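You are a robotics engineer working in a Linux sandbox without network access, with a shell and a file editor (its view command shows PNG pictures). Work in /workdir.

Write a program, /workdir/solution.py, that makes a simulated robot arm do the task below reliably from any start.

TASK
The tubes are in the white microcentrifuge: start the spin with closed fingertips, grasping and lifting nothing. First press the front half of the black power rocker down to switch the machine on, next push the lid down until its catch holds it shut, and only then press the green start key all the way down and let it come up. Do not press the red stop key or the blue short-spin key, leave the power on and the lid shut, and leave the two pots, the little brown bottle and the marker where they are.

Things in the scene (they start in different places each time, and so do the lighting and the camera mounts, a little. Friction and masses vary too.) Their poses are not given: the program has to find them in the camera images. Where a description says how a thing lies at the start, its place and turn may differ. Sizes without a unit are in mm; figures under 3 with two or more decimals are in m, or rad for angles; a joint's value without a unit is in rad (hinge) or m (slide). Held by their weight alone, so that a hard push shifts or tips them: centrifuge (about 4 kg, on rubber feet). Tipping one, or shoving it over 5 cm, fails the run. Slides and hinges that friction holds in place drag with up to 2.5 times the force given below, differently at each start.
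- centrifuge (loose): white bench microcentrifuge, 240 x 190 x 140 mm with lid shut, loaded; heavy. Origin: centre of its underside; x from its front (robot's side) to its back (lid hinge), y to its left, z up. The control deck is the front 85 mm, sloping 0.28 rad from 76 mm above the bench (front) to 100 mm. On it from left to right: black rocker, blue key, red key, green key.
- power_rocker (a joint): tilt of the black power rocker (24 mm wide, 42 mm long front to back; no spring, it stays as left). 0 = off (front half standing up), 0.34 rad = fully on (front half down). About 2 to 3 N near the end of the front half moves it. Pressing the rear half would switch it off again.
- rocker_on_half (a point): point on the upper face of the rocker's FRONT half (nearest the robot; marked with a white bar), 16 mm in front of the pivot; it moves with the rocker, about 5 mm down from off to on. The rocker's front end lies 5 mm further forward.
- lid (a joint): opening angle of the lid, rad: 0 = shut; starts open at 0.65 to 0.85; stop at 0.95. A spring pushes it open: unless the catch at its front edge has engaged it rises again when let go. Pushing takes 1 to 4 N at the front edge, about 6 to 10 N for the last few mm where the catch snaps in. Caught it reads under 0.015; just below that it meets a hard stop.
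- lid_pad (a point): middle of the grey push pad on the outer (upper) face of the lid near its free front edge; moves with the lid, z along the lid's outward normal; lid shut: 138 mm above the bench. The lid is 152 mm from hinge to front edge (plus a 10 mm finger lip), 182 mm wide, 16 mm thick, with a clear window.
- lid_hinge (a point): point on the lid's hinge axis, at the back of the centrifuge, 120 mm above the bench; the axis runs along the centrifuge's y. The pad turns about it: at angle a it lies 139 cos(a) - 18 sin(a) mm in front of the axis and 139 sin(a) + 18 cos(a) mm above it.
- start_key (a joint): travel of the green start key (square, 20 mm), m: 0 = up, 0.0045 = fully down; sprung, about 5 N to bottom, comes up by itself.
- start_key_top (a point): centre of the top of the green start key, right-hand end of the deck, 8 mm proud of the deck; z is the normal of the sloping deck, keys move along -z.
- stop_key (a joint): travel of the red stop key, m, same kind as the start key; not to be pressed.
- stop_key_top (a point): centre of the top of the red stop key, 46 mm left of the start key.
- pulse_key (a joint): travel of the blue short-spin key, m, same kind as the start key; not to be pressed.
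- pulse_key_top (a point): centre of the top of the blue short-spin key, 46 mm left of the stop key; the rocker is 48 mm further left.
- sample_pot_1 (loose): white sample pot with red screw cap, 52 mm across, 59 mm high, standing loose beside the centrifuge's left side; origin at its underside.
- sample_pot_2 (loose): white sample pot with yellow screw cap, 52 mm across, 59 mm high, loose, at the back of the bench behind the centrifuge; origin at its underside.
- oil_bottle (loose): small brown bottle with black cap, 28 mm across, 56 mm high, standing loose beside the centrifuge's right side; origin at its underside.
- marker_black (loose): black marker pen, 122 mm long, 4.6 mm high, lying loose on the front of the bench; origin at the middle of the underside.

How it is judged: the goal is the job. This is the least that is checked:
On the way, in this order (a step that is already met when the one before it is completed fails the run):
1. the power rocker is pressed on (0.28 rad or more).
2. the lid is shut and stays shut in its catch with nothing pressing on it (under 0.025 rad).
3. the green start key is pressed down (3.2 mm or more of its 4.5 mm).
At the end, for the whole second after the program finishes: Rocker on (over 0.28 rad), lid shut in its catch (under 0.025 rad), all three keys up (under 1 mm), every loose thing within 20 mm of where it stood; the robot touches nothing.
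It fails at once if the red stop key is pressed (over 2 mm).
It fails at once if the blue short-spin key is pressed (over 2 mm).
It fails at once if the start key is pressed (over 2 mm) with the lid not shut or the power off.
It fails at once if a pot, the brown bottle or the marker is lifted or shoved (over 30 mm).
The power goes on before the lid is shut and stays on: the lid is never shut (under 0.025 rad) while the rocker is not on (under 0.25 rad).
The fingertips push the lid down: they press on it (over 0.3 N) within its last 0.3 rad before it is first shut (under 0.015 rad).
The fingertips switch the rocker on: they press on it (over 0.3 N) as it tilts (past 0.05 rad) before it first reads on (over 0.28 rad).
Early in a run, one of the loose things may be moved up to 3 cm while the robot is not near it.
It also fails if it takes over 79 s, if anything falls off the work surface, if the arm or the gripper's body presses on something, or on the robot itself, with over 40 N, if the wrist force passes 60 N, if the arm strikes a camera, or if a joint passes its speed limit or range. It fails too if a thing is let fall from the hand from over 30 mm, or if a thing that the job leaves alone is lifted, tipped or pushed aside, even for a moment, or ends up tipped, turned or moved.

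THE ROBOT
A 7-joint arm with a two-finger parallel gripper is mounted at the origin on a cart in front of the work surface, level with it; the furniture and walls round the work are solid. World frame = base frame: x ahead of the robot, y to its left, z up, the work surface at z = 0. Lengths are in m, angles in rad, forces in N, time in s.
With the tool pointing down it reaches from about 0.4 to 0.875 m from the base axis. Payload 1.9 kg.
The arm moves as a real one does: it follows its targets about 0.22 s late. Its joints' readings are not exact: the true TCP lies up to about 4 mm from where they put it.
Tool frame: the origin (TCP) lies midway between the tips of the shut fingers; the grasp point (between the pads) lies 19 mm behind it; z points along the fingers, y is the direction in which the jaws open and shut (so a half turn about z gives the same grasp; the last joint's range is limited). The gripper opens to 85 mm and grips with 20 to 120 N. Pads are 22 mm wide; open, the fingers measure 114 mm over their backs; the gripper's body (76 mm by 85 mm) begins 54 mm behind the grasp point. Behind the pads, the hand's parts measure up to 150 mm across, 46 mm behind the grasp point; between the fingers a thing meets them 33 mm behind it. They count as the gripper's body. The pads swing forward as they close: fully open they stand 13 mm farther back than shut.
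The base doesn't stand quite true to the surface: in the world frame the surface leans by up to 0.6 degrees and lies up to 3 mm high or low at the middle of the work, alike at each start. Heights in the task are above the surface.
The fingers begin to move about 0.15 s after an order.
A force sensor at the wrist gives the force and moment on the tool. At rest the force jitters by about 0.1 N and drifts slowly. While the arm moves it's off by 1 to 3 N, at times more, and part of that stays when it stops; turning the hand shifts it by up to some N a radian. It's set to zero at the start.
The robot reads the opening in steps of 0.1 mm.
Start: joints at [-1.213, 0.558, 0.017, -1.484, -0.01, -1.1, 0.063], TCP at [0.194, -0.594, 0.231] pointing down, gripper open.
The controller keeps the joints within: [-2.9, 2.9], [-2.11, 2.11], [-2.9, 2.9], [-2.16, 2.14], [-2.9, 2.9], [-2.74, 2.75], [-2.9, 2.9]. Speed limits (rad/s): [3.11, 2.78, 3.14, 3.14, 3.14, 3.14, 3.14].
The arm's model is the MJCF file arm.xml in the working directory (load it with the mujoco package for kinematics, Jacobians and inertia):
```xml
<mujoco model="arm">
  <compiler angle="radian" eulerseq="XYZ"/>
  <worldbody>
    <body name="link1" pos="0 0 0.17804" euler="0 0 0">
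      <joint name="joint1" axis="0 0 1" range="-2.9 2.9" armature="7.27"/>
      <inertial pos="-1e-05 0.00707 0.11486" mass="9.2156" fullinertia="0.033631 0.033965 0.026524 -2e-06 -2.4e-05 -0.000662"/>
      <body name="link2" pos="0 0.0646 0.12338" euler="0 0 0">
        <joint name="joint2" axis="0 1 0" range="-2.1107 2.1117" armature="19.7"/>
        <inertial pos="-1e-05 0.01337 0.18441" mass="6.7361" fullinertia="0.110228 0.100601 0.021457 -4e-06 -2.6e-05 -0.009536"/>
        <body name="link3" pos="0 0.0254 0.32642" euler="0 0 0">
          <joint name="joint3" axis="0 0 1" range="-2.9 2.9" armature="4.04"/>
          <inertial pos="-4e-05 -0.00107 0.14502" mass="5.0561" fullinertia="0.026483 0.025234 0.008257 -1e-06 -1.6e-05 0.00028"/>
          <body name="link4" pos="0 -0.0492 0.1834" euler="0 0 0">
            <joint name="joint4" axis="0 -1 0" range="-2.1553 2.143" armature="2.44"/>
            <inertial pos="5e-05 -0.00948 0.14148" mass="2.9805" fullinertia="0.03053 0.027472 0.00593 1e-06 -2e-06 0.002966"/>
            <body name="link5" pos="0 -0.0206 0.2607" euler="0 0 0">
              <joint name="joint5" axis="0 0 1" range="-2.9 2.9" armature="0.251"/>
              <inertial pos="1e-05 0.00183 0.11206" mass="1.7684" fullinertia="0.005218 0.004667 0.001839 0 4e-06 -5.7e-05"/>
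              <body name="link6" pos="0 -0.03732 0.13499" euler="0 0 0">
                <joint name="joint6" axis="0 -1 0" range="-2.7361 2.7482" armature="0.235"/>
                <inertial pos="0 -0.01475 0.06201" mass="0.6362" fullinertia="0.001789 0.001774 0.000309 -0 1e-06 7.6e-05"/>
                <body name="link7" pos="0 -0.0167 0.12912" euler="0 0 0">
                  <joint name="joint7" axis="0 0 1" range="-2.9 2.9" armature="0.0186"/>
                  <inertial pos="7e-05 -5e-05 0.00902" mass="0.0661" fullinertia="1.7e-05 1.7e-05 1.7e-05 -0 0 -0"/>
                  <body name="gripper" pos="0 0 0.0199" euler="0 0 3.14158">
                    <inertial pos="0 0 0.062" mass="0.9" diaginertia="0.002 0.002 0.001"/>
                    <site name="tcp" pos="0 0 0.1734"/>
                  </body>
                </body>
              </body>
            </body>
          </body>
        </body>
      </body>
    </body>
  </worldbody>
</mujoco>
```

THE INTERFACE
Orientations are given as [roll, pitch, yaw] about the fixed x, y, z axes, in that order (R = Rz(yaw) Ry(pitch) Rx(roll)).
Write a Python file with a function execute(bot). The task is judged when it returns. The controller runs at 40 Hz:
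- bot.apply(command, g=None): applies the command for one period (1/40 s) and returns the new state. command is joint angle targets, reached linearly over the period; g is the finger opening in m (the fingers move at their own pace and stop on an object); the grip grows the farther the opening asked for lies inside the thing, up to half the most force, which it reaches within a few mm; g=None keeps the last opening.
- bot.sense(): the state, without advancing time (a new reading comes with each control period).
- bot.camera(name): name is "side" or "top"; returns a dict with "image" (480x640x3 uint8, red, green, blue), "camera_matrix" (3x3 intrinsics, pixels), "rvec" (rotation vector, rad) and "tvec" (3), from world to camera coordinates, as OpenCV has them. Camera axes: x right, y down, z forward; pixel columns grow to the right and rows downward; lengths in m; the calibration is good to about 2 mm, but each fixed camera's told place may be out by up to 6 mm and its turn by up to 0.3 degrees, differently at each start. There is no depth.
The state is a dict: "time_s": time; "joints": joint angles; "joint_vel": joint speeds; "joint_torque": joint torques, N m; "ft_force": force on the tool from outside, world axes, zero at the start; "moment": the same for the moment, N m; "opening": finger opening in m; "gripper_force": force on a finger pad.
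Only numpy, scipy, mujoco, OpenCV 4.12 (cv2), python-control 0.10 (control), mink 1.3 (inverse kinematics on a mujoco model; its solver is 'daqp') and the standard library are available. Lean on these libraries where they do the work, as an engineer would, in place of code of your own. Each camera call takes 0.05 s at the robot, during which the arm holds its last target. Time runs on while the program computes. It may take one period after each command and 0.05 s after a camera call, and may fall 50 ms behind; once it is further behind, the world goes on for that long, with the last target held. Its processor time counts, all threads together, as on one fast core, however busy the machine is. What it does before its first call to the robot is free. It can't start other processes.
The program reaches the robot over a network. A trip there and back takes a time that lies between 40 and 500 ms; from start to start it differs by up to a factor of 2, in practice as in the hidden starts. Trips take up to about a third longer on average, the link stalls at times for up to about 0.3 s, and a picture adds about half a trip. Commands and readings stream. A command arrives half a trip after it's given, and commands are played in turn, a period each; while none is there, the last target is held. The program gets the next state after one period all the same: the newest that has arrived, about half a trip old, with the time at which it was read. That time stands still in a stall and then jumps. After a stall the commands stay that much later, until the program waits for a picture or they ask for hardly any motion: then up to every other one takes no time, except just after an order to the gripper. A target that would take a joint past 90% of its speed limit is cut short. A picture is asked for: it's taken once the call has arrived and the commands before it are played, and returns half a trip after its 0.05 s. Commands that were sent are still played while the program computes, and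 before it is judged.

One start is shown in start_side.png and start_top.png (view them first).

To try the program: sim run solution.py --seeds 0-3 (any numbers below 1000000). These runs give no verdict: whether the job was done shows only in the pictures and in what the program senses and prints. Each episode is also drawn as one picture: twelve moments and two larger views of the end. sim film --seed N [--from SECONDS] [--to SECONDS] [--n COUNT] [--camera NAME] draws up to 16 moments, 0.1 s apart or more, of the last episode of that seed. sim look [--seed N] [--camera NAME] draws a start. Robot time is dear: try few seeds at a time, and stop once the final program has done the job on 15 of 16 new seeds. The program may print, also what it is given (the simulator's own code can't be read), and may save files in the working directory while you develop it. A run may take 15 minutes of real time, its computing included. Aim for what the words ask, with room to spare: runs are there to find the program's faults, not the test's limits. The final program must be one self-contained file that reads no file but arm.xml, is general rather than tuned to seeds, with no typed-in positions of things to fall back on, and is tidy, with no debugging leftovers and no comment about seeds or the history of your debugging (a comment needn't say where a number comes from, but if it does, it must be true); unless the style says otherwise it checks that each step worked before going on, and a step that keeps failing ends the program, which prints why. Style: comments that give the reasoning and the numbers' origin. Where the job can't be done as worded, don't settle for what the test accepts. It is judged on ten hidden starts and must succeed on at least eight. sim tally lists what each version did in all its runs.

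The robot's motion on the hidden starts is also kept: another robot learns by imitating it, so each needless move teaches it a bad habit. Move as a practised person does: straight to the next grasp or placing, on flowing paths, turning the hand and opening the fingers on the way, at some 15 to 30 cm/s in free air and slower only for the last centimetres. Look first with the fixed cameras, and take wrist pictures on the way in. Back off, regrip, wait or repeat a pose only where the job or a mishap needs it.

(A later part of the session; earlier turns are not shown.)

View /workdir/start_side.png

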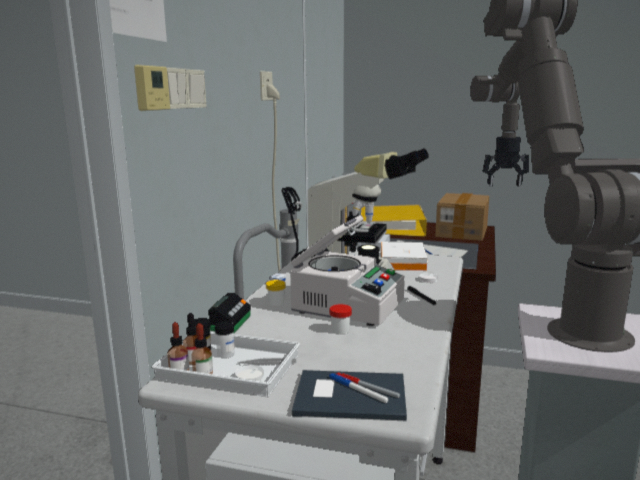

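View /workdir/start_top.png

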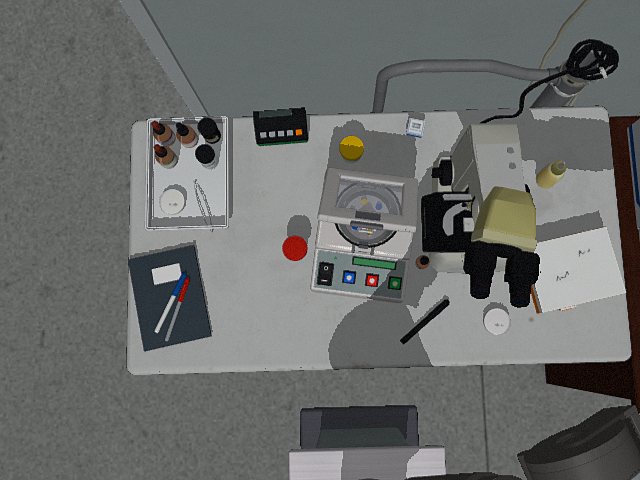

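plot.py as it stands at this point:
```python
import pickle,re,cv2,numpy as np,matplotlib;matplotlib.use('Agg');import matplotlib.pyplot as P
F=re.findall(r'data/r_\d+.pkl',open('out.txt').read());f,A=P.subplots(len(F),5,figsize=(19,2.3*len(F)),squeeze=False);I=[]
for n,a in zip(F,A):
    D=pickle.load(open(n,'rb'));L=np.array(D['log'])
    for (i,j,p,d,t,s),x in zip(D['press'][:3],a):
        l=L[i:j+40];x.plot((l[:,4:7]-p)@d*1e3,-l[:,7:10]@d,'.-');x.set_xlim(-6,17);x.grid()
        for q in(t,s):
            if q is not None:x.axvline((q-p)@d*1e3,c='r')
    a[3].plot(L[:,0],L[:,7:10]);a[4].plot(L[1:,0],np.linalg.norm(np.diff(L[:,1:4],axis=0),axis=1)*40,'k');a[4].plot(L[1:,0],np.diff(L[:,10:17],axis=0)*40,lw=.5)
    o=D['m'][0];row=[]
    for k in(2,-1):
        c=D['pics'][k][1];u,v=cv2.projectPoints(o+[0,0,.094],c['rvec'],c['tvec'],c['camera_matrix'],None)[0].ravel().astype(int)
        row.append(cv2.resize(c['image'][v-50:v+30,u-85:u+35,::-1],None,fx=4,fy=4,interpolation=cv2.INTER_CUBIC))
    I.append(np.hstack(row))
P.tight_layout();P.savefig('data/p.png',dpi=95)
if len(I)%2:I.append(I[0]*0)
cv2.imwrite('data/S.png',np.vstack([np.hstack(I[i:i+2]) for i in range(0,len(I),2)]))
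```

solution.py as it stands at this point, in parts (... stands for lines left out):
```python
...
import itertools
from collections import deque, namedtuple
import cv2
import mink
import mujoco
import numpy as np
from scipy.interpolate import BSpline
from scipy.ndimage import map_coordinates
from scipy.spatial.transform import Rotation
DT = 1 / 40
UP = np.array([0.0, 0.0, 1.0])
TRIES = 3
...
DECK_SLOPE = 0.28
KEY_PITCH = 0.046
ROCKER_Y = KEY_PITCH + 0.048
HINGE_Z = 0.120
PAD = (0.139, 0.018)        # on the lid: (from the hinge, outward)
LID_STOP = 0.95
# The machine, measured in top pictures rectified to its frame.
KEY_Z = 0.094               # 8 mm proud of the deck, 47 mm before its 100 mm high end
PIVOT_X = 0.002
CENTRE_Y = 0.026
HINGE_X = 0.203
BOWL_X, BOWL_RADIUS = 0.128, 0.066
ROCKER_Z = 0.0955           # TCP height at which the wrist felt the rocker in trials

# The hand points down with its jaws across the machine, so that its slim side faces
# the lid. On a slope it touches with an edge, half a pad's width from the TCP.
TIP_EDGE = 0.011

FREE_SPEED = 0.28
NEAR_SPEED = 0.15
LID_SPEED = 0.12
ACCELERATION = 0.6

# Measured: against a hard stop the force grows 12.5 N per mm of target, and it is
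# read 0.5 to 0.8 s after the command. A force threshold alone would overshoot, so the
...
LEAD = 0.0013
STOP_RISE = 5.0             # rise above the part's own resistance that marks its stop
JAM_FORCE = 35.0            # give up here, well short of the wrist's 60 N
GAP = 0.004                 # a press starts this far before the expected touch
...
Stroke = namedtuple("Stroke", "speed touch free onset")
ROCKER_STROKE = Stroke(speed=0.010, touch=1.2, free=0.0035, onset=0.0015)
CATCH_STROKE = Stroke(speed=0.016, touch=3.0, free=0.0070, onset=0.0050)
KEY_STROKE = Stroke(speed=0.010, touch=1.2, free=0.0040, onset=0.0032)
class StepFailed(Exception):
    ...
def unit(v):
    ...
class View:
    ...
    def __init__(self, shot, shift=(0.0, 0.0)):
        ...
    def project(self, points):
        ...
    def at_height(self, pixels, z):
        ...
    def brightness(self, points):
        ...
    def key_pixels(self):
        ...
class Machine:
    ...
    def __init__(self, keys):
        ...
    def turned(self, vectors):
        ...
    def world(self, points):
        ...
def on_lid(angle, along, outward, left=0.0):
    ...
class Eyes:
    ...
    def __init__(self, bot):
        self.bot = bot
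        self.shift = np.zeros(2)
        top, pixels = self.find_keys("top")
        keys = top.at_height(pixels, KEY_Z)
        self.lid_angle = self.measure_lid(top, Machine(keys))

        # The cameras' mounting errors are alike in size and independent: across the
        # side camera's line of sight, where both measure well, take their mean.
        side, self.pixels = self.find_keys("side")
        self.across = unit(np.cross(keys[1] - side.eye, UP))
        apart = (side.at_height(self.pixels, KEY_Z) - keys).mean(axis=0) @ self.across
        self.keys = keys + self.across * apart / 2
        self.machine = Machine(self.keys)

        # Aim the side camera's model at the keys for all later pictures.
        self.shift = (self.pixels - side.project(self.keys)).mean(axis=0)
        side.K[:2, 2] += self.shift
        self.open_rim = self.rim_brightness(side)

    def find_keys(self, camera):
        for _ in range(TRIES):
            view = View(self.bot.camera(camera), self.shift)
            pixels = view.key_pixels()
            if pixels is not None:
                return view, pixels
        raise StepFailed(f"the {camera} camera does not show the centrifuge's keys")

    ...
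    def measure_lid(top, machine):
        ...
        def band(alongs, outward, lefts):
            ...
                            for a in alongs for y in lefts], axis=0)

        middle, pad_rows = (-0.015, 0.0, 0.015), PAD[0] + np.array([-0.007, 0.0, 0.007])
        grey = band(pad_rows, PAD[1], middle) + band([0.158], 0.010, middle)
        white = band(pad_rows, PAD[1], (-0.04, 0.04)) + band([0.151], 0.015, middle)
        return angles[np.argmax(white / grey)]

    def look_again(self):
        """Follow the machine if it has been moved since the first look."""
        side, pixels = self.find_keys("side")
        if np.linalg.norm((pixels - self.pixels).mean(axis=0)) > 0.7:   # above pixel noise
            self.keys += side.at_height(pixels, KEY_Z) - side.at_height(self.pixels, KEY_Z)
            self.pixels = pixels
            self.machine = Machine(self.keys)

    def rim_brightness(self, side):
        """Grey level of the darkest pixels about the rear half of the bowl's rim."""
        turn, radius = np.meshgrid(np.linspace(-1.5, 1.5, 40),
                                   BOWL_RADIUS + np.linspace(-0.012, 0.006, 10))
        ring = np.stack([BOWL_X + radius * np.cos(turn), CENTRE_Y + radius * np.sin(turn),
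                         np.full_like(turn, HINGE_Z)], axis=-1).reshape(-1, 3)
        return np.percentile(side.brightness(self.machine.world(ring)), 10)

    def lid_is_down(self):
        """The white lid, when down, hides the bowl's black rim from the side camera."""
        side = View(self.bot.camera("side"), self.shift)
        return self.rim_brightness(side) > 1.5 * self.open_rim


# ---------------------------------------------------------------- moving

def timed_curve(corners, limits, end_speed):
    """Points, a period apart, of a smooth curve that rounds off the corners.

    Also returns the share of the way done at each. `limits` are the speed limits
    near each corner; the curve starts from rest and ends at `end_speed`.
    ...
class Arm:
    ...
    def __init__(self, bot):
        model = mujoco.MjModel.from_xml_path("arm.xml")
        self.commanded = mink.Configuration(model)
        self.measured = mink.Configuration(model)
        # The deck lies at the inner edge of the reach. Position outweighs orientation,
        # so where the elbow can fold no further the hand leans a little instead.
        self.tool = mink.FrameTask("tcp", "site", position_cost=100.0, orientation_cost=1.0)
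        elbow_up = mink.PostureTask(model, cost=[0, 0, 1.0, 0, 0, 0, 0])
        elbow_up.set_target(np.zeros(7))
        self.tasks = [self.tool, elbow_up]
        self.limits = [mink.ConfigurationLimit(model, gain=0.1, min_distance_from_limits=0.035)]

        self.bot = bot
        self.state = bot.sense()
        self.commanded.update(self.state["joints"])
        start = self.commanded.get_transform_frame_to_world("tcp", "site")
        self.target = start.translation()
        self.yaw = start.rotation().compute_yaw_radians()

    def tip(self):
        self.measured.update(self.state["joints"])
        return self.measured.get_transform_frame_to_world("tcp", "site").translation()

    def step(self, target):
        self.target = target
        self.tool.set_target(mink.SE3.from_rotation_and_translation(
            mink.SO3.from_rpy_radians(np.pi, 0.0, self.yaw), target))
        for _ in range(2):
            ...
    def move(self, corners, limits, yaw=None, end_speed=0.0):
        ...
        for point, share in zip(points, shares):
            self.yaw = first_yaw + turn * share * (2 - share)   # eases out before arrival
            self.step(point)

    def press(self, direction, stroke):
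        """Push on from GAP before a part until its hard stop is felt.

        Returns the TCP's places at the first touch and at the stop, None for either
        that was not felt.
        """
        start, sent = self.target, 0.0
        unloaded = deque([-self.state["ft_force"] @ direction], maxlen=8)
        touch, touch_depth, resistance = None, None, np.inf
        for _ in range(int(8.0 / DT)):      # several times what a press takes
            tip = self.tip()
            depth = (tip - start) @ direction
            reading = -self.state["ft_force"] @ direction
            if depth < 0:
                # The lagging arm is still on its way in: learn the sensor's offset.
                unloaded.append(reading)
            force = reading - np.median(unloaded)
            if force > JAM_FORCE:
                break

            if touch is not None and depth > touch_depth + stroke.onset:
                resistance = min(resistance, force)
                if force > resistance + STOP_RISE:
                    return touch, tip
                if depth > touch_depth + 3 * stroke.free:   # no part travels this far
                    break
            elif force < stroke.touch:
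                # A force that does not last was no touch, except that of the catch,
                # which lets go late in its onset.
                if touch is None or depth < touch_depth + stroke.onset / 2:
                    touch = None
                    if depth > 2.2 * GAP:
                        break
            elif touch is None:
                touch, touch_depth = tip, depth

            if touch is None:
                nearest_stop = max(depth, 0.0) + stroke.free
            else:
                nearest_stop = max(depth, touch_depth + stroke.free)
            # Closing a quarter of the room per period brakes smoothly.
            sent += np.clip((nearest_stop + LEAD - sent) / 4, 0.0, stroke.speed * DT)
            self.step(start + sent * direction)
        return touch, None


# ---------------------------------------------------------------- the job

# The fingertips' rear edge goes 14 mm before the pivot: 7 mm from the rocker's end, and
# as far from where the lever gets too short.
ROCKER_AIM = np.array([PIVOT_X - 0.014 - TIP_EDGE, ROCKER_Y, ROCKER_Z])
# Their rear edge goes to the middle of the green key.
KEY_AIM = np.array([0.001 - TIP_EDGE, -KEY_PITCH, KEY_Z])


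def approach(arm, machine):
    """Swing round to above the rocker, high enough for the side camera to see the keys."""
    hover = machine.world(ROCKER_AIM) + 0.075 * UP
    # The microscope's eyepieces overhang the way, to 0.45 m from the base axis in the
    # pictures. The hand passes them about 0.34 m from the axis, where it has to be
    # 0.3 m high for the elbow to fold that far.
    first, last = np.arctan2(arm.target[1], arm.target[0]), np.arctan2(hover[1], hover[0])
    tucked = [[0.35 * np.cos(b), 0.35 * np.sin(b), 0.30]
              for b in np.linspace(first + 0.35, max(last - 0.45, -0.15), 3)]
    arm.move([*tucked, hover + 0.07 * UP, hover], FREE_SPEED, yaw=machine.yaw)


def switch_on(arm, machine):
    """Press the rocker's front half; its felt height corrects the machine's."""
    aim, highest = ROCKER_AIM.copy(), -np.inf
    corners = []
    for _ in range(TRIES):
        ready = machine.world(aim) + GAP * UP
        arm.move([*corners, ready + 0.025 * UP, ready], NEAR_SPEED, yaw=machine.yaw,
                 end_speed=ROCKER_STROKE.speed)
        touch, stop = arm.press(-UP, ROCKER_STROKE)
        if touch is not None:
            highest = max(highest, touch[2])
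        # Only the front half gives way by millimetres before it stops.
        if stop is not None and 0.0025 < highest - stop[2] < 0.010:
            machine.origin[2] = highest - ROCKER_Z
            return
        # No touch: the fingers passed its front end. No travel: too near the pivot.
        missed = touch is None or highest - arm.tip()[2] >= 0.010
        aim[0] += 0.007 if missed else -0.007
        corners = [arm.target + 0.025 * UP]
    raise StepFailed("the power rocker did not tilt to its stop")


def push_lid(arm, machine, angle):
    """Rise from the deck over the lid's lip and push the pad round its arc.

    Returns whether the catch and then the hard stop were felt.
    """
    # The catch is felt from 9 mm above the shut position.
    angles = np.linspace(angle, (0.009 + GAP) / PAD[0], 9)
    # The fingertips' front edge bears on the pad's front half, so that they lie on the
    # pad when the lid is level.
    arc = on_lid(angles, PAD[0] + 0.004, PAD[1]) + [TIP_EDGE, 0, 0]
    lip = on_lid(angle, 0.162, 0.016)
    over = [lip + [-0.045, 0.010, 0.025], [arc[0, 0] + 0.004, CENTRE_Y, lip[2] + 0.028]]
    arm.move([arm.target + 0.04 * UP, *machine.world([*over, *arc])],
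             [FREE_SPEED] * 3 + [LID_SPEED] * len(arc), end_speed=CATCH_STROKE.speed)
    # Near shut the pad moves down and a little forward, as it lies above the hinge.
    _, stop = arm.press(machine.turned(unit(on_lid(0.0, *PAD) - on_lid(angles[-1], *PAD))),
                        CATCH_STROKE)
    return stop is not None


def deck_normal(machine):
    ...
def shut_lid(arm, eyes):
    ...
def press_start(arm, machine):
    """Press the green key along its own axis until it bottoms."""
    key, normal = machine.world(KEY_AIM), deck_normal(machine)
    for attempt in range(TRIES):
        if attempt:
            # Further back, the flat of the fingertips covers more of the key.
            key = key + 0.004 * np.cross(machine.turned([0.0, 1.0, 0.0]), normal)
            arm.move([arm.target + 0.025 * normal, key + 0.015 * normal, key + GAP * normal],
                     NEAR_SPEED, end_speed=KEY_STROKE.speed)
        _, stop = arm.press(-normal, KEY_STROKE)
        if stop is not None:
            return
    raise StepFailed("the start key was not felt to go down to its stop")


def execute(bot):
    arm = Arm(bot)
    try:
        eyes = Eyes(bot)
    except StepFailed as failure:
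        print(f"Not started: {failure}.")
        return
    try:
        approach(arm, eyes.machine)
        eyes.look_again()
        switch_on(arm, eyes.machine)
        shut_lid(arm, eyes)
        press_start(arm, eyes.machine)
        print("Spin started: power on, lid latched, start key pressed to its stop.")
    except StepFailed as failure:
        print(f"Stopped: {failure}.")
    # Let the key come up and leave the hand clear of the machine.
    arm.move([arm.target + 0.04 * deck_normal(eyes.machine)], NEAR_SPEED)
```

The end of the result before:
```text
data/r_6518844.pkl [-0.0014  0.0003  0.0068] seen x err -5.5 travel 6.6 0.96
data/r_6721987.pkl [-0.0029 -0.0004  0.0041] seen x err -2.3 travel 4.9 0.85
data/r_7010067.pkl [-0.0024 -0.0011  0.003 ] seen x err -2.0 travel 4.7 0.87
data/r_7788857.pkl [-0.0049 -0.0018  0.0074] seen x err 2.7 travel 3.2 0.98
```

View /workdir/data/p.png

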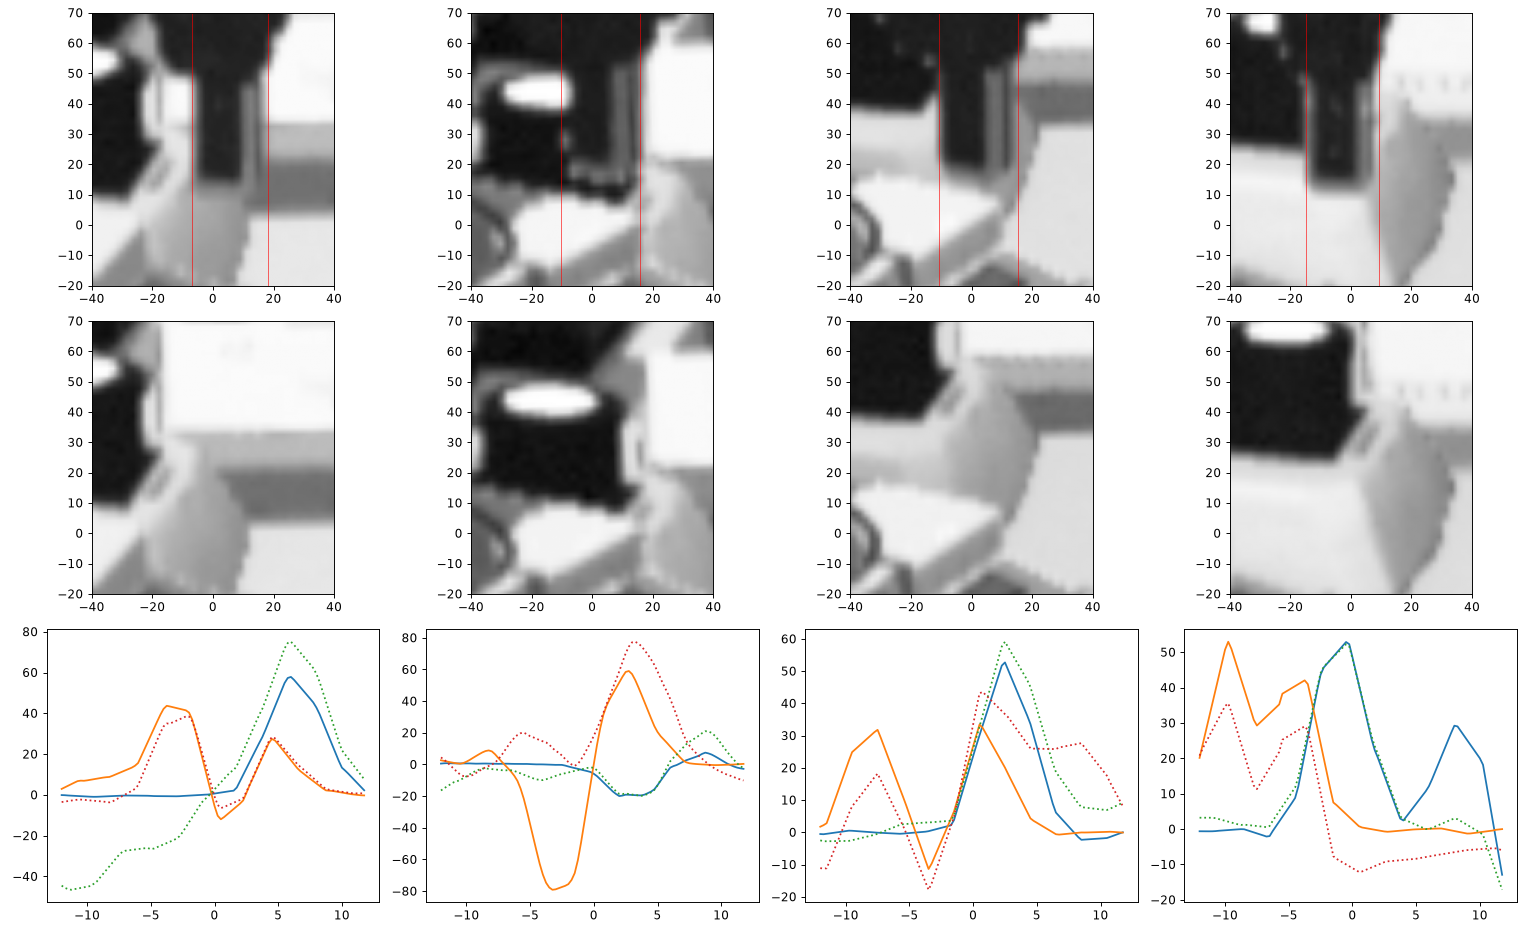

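```bash
cd /workdir; cat > ed.py <<'E'
s=open('solution.py').read()
def R(a,b):
    global s
    assert s.count(a)==1,a
    s=s.replace(a,b)
def between(a,b,new):
    global s
    i=s.index(a);j=s.index(b,i);s=s[:i]+new+s[j:]
between('ROCKER_Z = 0.0955','FREE_SPEED','''# Height, by the joints' readings, at which the wrist felt rocker and key in trials.
TOUCH_Z = 0.0957

# The hand points down with its jaws across the machine, so that its slim side faces
# the lid. The deck rises to the back, so it is touched by the fingertips' rear edge:
# that edge, called the tip below, is the point that is steered.
TIP_WIDTH = 0.022
TIP_THICKNESS = 0.014       # of both shut fingers, estimated from side pictures
ARM_LAG = 0.22

''')
between('        side, self.pixels = self.find_keys("side")','    def find_keys','''        self.empty, self.pixels = self.find_keys("side")    # the scene without the hand
        across = unit(np.cross(keys[1] - self.empty.eye, UP))
        apart = (self.empty.at_height(self.pixels, KEY_Z) - keys).mean(axis=0) @ across
        self.place(keys + across * apart / 2, self.empty)
        self.open_rim = self.rim_brightness(self.empty)

    def place(self, keys, *views):
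        """Adopt these places of the keys, and aim the side camera's model at them."""
        self.keys, self.machine = keys, Machine(keys)
        error = (self.pixels - views[0].project(keys)).mean(axis=0)
        self.shift += error
        for view in views:
            view.K[:2, 2] += error

''')
between('    def look_again','    def rim_brightness','''    def look_again(self, hand):
        """Place the machine relative to the fingers, which hang above the rocker."""
        side, pixels = self.find_keys("side")
        # The machine may have been moved since the first look; 0.7 pixel is above noise.
        keys = self.keys
        if np.linalg.norm((pixels - self.pixels).mean(axis=0)) > 0.7:
            keys = keys + side.at_height(pixels, KEY_Z) - side.at_height(self.pixels, KEY_Z)
            self.pixels = pixels
        # Camera and joint errors add up to 5 mm or more, too much for the rocker's short
        # half. They cancel when fingers and keys are measured in the same picture.
        self.place(keys - self.finger_error(side, hand), side)

    def finger_error(self, side, hand):
        """How far the fingers appear beside their pose `hand`, across the line of sight."""
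        back, jaws, down = hand.rotation().as_matrix().T
        middle = hand.translation() - back * TIP_WIDTH / 2
        across = unit(np.cross(middle - side.eye, UP))
        half = (TIP_WIDTH * abs(across @ back) + TIP_THICKNESS * abs(across @ jaws)) / 2
        spine = middle - np.linspace(0.005, 0.035, 16)[:, None] * down
        offsets = np.arange(-0.010, 0.010, 0.00025)

        def covered(beside):
            """Per offset, how much a line along the fingers differs from the empty scene."""
            points = (spine + (offsets + beside)[:, None, None] * across).reshape(-1, 3)
            now, before = side.brightness(points), self.empty.brightness(points)
            change = np.abs(now - before) / (0.5 * np.maximum(now, before) + 15)
            return np.minimum(change, 1).reshape(len(offsets), -1).mean(axis=1)

        # Covered just inside both edges, free just outside: 1 for a perfect outline.
        outline = np.mean([covered(sign * (half - d)) - covered(sign * (half + d))
                           for sign in (-1, 1) for d in (0.0015, 0.003, 0.0045)], axis=0)
        return across * (offsets[outline.argmax()] if outline.max() > 0.25 else 0.0)

''')
R('''("arm.xml")
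''','''("arm.xml")
        model.site("tcp").pos[0] += TIP_WIDTH / 2
''')
R('''    def tip(self):
        self.measured.update(self.state["joints"])
        return self.measured.get_transform_frame_to_world("tcp", "site").translation()
''','''    def pose(self):
        self.measured.update(self.bot.sense()["joints"])
        return self.measured.get_transform_frame_to_world("tcp", "site")

    def tip(self):
        return self.pose().translation()
''')
R('def look_again(self, hand)','def look_again(self, arm)')
R('self.finger_error(side, hand), side)','self.finger_error(side, arm.pose()), side)')
R('eyes.look_again()','eyes.look_again(arm)')
R('''keys, *views):''','keys, side):');R('views[0].project','side.project');R('''        for view in views:
            view.K''','        side.K')
R("the TCP's places","the tip's places")
between("# The fingertips' rear edge goes 14",'def approach','''# 15 mm before the pivot is 6 mm from the rocker's end, and as far from where the lever
# gets too short.
ROCKER_AIM = np.array([PIVOT_X - 0.015, ROCKER_Y, TOUCH_Z])
KEY_AIM = np.array([0.001, -KEY_PITCH, TOUCH_Z])


''')
R('''FREE_SPEED, yaw=machine.yaw)
''','''FREE_SPEED, yaw=machine.yaw)
    for _ in range(round(ARM_LAG / DT)):    # the fingers must have arrived for the picture
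        arm.step(hover)
''')
R('highest - ROCKER_Z','highest - TOUCH_Z');R('[TIP_EDGE, 0, 0]','[TIP_WIDTH, 0, 0]');R('[-0.045, 0.010, 0.025]','[-0.034, 0.010, 0.025]')
R('''9 mm above the shut position.
    angles = np.linspace(angle, (0.009''','''8 mm above the shut position.
    angles = np.linspace(angle, (0.008''')
open('solution.py','w').write(s)
E
python3 ed.py; sh mkdev.sh; sim run dev.py --seeds 1,2,100,111,127,113 | tee out.txt; python3 plot.py
```

View /workdir/data/p.png

View /workdir/data/S.png

```text
seed 1: ran (17.68 s)
  peaks (forces smoothed over 0.04 s; joint_speed as a share of its limit): {'wrist_N': 17.77, 'joint_speed': 0.27}
  printed:
    pose [0.454 0.073 0.   ] yaw -0.12 lid 0.69 moved [2.  0.3 0. ]
    press t=7.7 dur 2.2 touch z 95.5 depth 4.2 travel 6.4
    press t=11.7 dur 1.8 touch z 147.1 depth 3.0 travel 8.9
    press t=14.8 dur 1.6 touch z 94.4 depth 5.2 travel 4.9
    Spin started: power on, lid latched, start key pressed to its stop.
    rim [75, 162] end 15.3 data/r_6518844.pkl
seed 2: ran (18.43 s)
  peaks (forces smoothed over 0.04 s; joint_speed as a share of its limit): {'wrist_N': 20.29, 'joint_speed': 0.27}
  printed:
    pose [0.494 0.121 0.   ] yaw 0.01 lid 0.75 moved [-6.4 -1.2  0. ]
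    press t=7.9 dur 2.0 touch z 95.8 depth 3.9 travel 5.4
    press t=12.3 dur 1.9 touch z 147.1 depth 3.3 travel 8.7
    press t=15.3 dur 1.5 touch z 95.1 depth 4.6 travel 4.7
    Spin started: power on, lid latched, start key pressed to its stop.
    rim [66, 207] end 15.8 data/r_7788857.pkl
seed 100: ran (16.58 s)
  peaks (forces smoothed over 0.04 s; joint_speed as a share of its limit): {'wrist_N': 19.03, 'joint_speed': 0.26}
  printed:
    pose [0.495 0.018 0.   ] yaw -0.61 lid 0.83 moved [1.2 0.3 0. ]
    press t=6.7 dur 1.3 touch z 96.0 depth 3.7 travel 3.7
    press t=10.9 dur 1.7 touch z 146.7 depth 3.9 travel 8.4
    press t=13.7 dur 1.3 touch z 96.4 depth 3.5 travel 4.8
    Spin started: power on, lid latched, start key pressed to its stop.
    rim [64, 184] end 14.3 data/r_2313174.pkl
seed 111: ran (29.78 s)
  peaks (forces smoothed over 0.04 s; joint_speed as a share of its limit): {'wrist_N': 44.23, 'joint_speed': 0.27}
  printed:
    pose [0.424 0.109 0.   ] yaw 0.00 lid 0.78 moved [-1.  -0.1  0. ]
    press t=8.3 dur 2.1 touch z 95.8 depth 3.9 travel 5.1
    press t=12.8 dur 2.1 touch z 146.7 depth 3.7 travel 8.4
    press t=18.7 dur 1.4 touch None travel None
    press t=24.5 dur 1.3 touch None travel None
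    Stopped: the lid did not stay in its catch.
    rim [99, 142, 143, 142] end 26.8 data/r_8572049.pkl
seed 127: ran (18.16 s)
  peaks (forces smoothed over 0.04 s; joint_speed as a share of its limit): {'wrist_N': 18.32, 'joint_speed': 0.26}
  printed:
    pose [ 0.506 -0.047  0.   ] yaw 0.13 lid 0.69 moved [-1.5 -0.3  0. ]
    press t=7.5 dur 2.1 touch z 95.5 depth 4.2 travel 5.4
    press t=11.8 dur 2.0 touch z 146.9 depth 3.1 travel 8.7
    press t=14.9 dur 1.6 touch z 94.4 depth 5.1 travel 4.5
    Spin started: power on, lid latched, start key pressed to its stop.
    rim [85, 161] end 15.5 data/r_7244592.pkl
seed 113: ran (19.33 s)
  peaks (forces smoothed over 0.04 s; joint_speed as a share of its limit): {'wrist_N': 23.57, 'joint_speed': 0.26}
  printed:
    pose [ 0.496 -0.01   0.   ] yaw 0.44 lid 0.71 moved [-9.6 -1.5  0. ]
    press t=7.8 dur 2.2 touch z 95.4 depth 4.3 travel 5.0
    press t=12.3 dur 2.1 touch z 146.9 depth 3.1 travel 8.7
    press t=15.8 dur 1.6 touch z 94.6 depth 4.8 travel 4.2
    Spin started: power on, lid latched, start key pressed to its stop.
    rim [86, 157] end 16.3 data/r_4018624.pkl
seed 1 drawn, picture: /workdir/pics/film_18_1.png
seed 2 drawn, picture: /workdir/pics/film_18_2.png
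seed 100 drawn, picture: /workdir/pics/film_18_100.png
seed 111 drawn, picture: /workdir/pics/film_18_111.png
seed 113 drawn, picture: /workdir/pics/film_18_113.png
seed 127 drawn, picture: /workdir/pics/film_18_127.png
6 run
```

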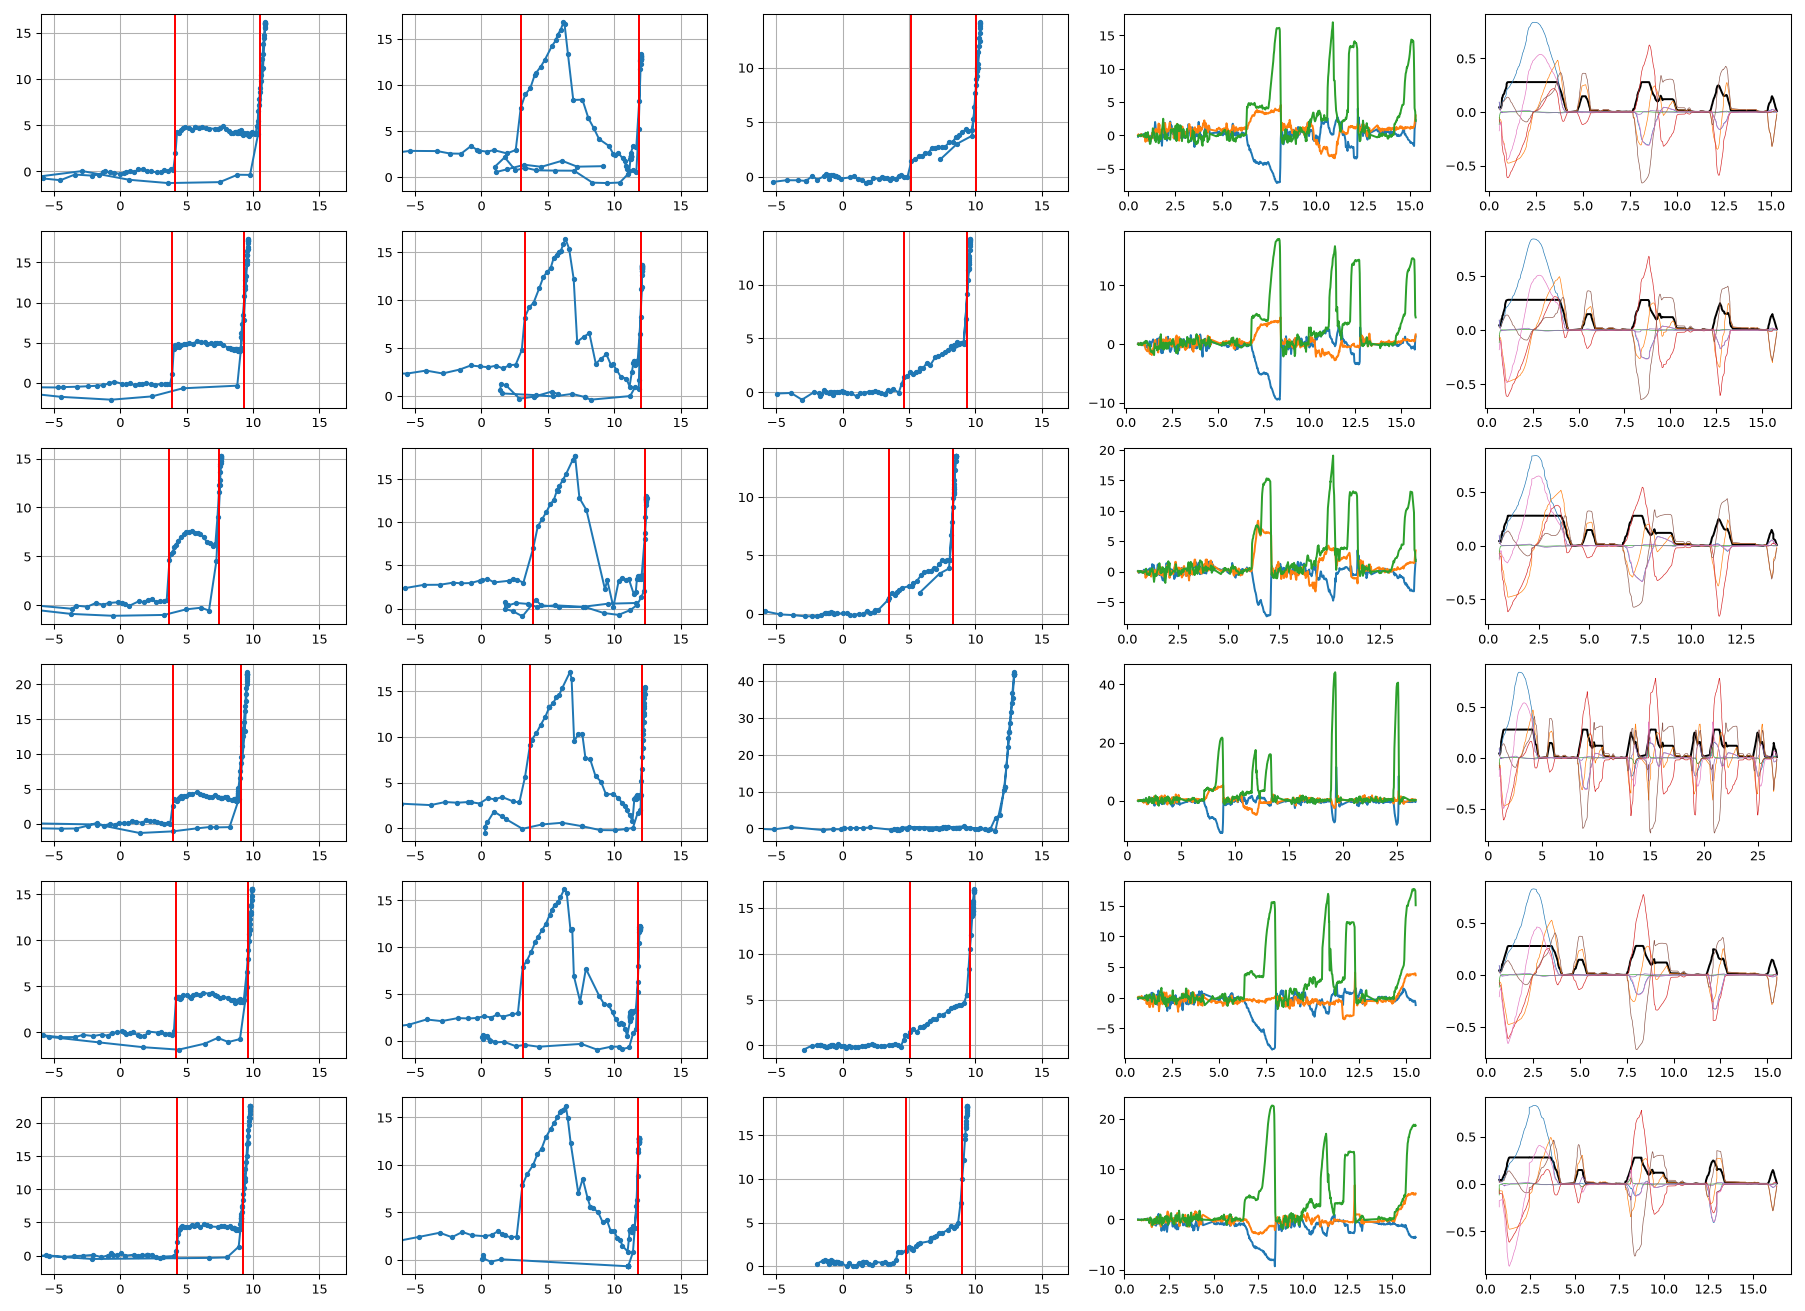

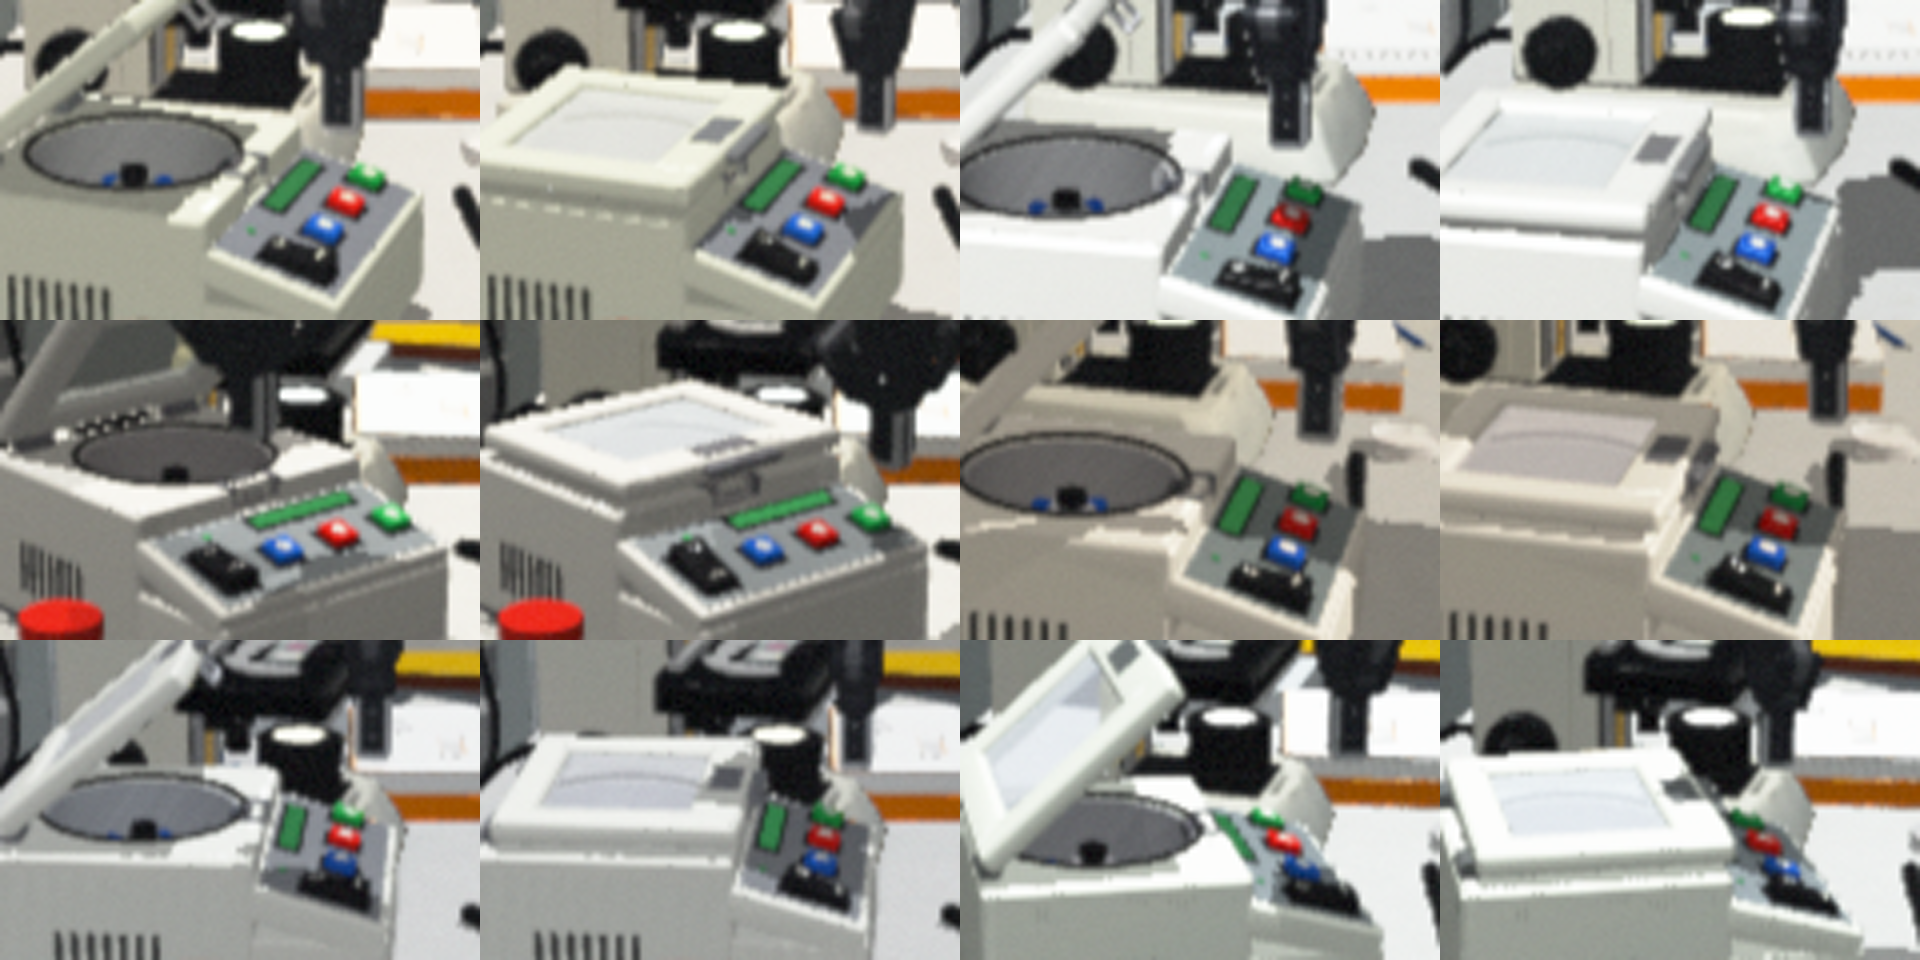

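```bash
cd /workdir; head -9 ed.py > edh.py; sed -i '/^between(/,$d' edh.py; cat edh.py - > ed2.py <<'E'
between('    def rim_brightness','# ---------------------------------------------------------------- moving','''    def knob_brightness(self, side):
        """The darkest grey level within three pixels of the rotor's knob."""
        u, v = side.project(self.machine.world(KNOB)).round().astype(int)
        return float(side.grey[v - 3:v + 4, u - 3:u + 4].min())

    def lid_is_down(self):
        """The white lid, when down, hides the rotor's black knob from the side camera."""
        side = View(self.bot.camera("side"), self.shift)
        return self.knob_brightness(side) > 1.5 * self.bare_knob + 12


''')
R('self.open_rim = self.rim_brightness','self.bare_knob = self.knob_brightness')
R('BOWL_X, BOWL_RADIUS = 0.128, 0.066','KNOB = (0.128, CENTRE_Y, 0.102)     # of the rotor; its height is from side pictures')
R('np.arange(-0.010, 0.010, 0.00025)','np.arange(-0.014, 0.014, 0.00025)')
between('            if touch is not None and depth > touch_depth','            # Closing a quarter','''            if touch is None:
                if force > stroke.touch:
                    touch = tip
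                elif depth > GAP + stroke.free + 0.002:
                    break
                # A touch that comes late may be on a part that is down already, so the
                # travel is counted from no deeper than about where it was expected.
                travel_from = np.clip(depth, 0.0, GAP + 0.001)
            elif depth > travel_from + stroke.onset:
                resistance = min(resistance, force)
                if force > resistance + STOP_RISE:
                    return touch, tip
                if depth > travel_from + 3 * stroke.free:   # no part travels this far
                    break
            elif force < stroke.touch and depth < travel_from + stroke.onset / 2:
                touch = None    # a force that fades at once was noise

            nearest_stop = max(depth, travel_from + stroke.free)
''')
R('touch, touch_depth, resistance = None, None, np.inf','touch, travel_from, resistance = None, 0.0, np.inf')
R('''        _, stop = arm.press(-normal, KEY_STROKE)
        if stop is not None:
''','''        touch, stop = arm.press(-normal, KEY_STROKE)
        # Of its 4.5 mm, the first may pass before the soft spring is felt.
        if stop is not None and (touch - stop) @ normal > 0.003:
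''')
R('Returns whether the catch and then the hard stop were felt.','Returns whether the hard stop below the catch was felt.')
R("15 mm before the pivot is 6 mm","14 mm before the pivot is 7 mm");R('PIVOT_X - 0.015','PIVOT_X - 0.014');R('0.0025 < highest','0.002 < highest')
open('solution.py','w').write(s)
E
python3 ed2.py; sed -i 's/rim_brightness/knob_brightness/g' mkdev.sh
cat > off3.py <<'E'
import pickle,glob,time
src=open('solution.py').read().replace('        return across * (off','        G.append((offsets,outline,side,middle,across,half))\n        return across * (off');G=[];exec(src)
import matplotlib;matplotlib.use('Agg');import matplotlib.pyplot as P,re
F=re.findall(r'data/r_\d+.pkl',open('out.txt').read());f,A=P.subplots(2,len(F),figsize=(18,7))
for n,a in zip(F,A.T):
    D=pickle.load(open(n,'rb'));it=iter(D['pics'])
    class B:camera=lambda n:next(it)[1];sense=lambda:D['pics'][2][3]
    e=Eyes(B);arm=Arm(B);t=time.process_time();e.look_again(arm);t=time.process_time()-t
    print(n,[e.knob_brightness(View(p[1],e.shift)) for p in D['pics'] if p[0]=='side'],round(t,3),(arm.tip()-D['log'][D['pics'][2][2]-1][1:4]).round(4))
    o,s,v,m,ac,half=G[-1];a[1].plot(o*1e3,s);a[1].set_ylim(-.2,1)
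    x=np.linspace(-.04,.04,161);h=np.linspace(.06,-.02,161);a[0].imshow(v.brightness((m+x[None,:,None]*ac+h[:,None,None]*UP).reshape(-1,3)).reshape(161,-1),extent=(-40,40,-20,60),cmap='gray')
    for g in(-1,1):a[0].axvline((o[s.argmax()]+g*half)*1e3,c='r',lw=.7)
P.tight_layout();P.savefig('data/q.png',dpi=85)
E
python3 off3.py
```

View /workdir/data/q.png

```text
data/r_6518844.pkl [20.0, 19.0, 142.0, 143.0] 0.011 [0.0007 0.0002 0.0025]
data/r_7788857.pkl [19.0, 13.0, 190.0, 189.0] 0.006 [-0.0003 -0.0004  0.001 ]
data/r_2313174.pkl [15.0, 14.0, 103.0, 102.0] 0.006 [-0.0021 -0.0001  0.0024]
data/r_8572049.pkl [20.0, 13.0, 133.0, 135.0, 134.0, 135.0] 0.006 [ 0.0002 -0.      0.0017]
data/r_7244592.pkl [14.0, 17.0, 156.0, 155.0] 0.007 [0.0013 0.0004 0.0036]
data/r_4018624.pkl [12.0, 10.0, 143.0, 146.0] 0.006 [-0.      0.0002  0.0028]
```

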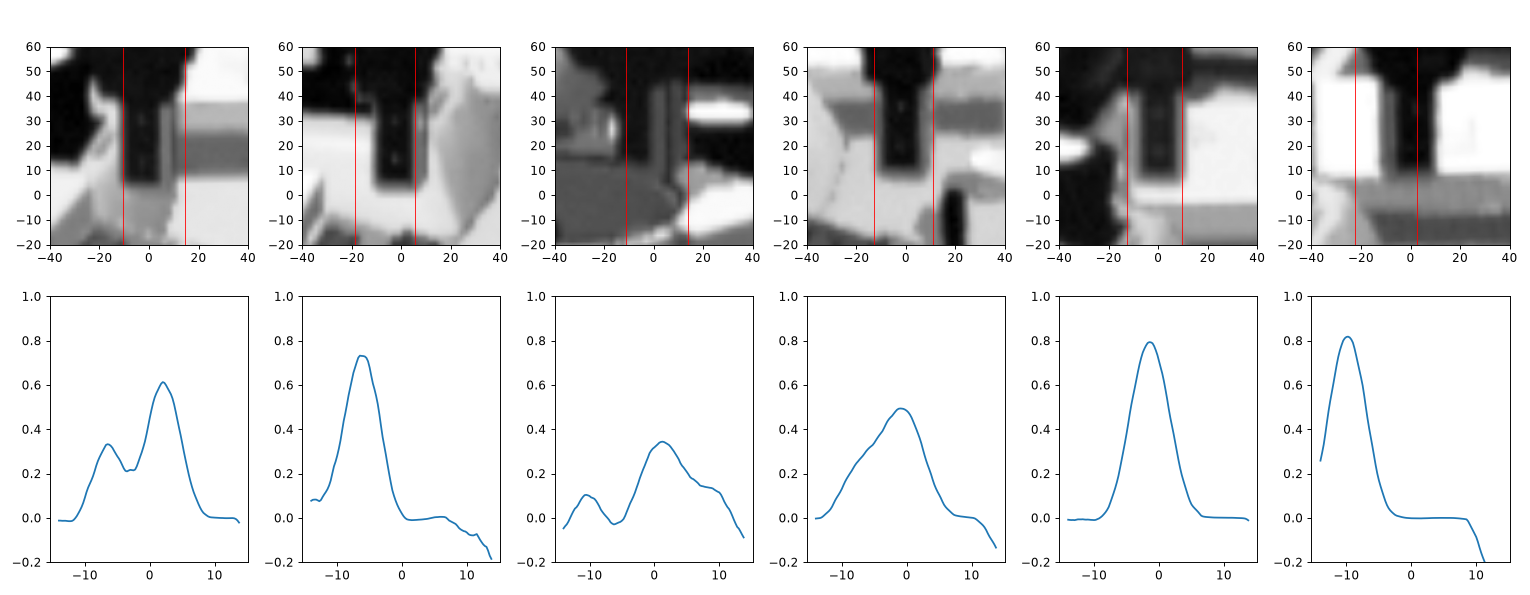

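```bash
cd /workdir; cat > fa.py <<'E'
ROCKER_AIM[0]-=.010
_p2=Arm.press;_n=[0]
def _p3(s,d,k):
    if k is CATCH_STROKE and not _n[0]:_n[0]=1;return None,None
    return _p2(s,d,k)
Arm.press=_p3
E
cat > fb.py <<'E'
ROCKER_AIM[0]+=.009
_i=Eyes.__init__;_l=Eyes.lid_is_down;_n=[0]
def _i2(s,b):
    _i(s,b);k=s.keys+[.02,-.02,0];s.pixels=s.pixels+s.empty.project(k)-s.empty.project(s.keys);s.keys=k;s.machine=Machine(k)
def _l2(s):
    _n[0]+=1;return _l(s) and _n[0]>1
Eyes.__init__=_i2;Eyes.lid_is_down=_l2
E
sh mkdev.sh fa.py; sim run dev.py --seeds 111 | tee out.txt; sh mkdev.sh fb.py; sim run dev.py --seeds 2 | tee -a out.txt; python3 plot.py
```

View /workdir/data/p.png

```text
seed 111: ran (25.99 s)
  peaks (forces smoothed over 0.04 s; joint_speed as a share of its limit): {'wrist_N': 17.72, 'joint_speed': 0.27}
  printed:
    pose [0.424 0.109 0.   ] yaw 0.00 lid 0.78 moved [-0.5 -0.1  0. ]
    press t=10.0 dur 3.9 touch z 94.1 depth 5.6 travel 7.5
    press t=19.2 dur 2.2 touch z 146.9 depth 1.7 travel 8.8
    press t=22.5 dur 1.5 touch z 94.7 depth 3.4 travel 4.5
    Spin started: power on, lid latched, start key pressed to its stop.
    rim [20, 13, 135] end 23.0 data/r_8572049.pkl
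seed 111 drawn, picture: /workdir/pics/film_19_111.png
1 run
seed 2: ran (23.99 s)
  peaks (forces smoothed over 0.04 s; joint_speed as a share of its limit): {'wrist_N': 40.22, 'joint_speed': 0.27}
  printed:
    pose [0.514 0.101 0.   ] yaw 0.00 lid 0.75 moved [-26.6  19.3   0. ]
    press t=7.2 dur 1.4 touch z 96.4 depth 3.3 travel 2.5
    press t=11.7 dur 2.0 touch z 146.7 depth 4.3 travel 8.3
    press t=17.6 dur 1.7 touch z 139.1 depth 12.0 travel 0.5
    press t=20.9 dur 1.7 touch z 94.7 depth 5.7 travel 4.4
    Spin started: power on, lid latched, start key pressed to its stop.
    rim [19, 224, 222] end 21.5 data/r_7788857.pkl
seed 2 drawn, picture: /workdir/pics/film_20_2.png
1 run
```

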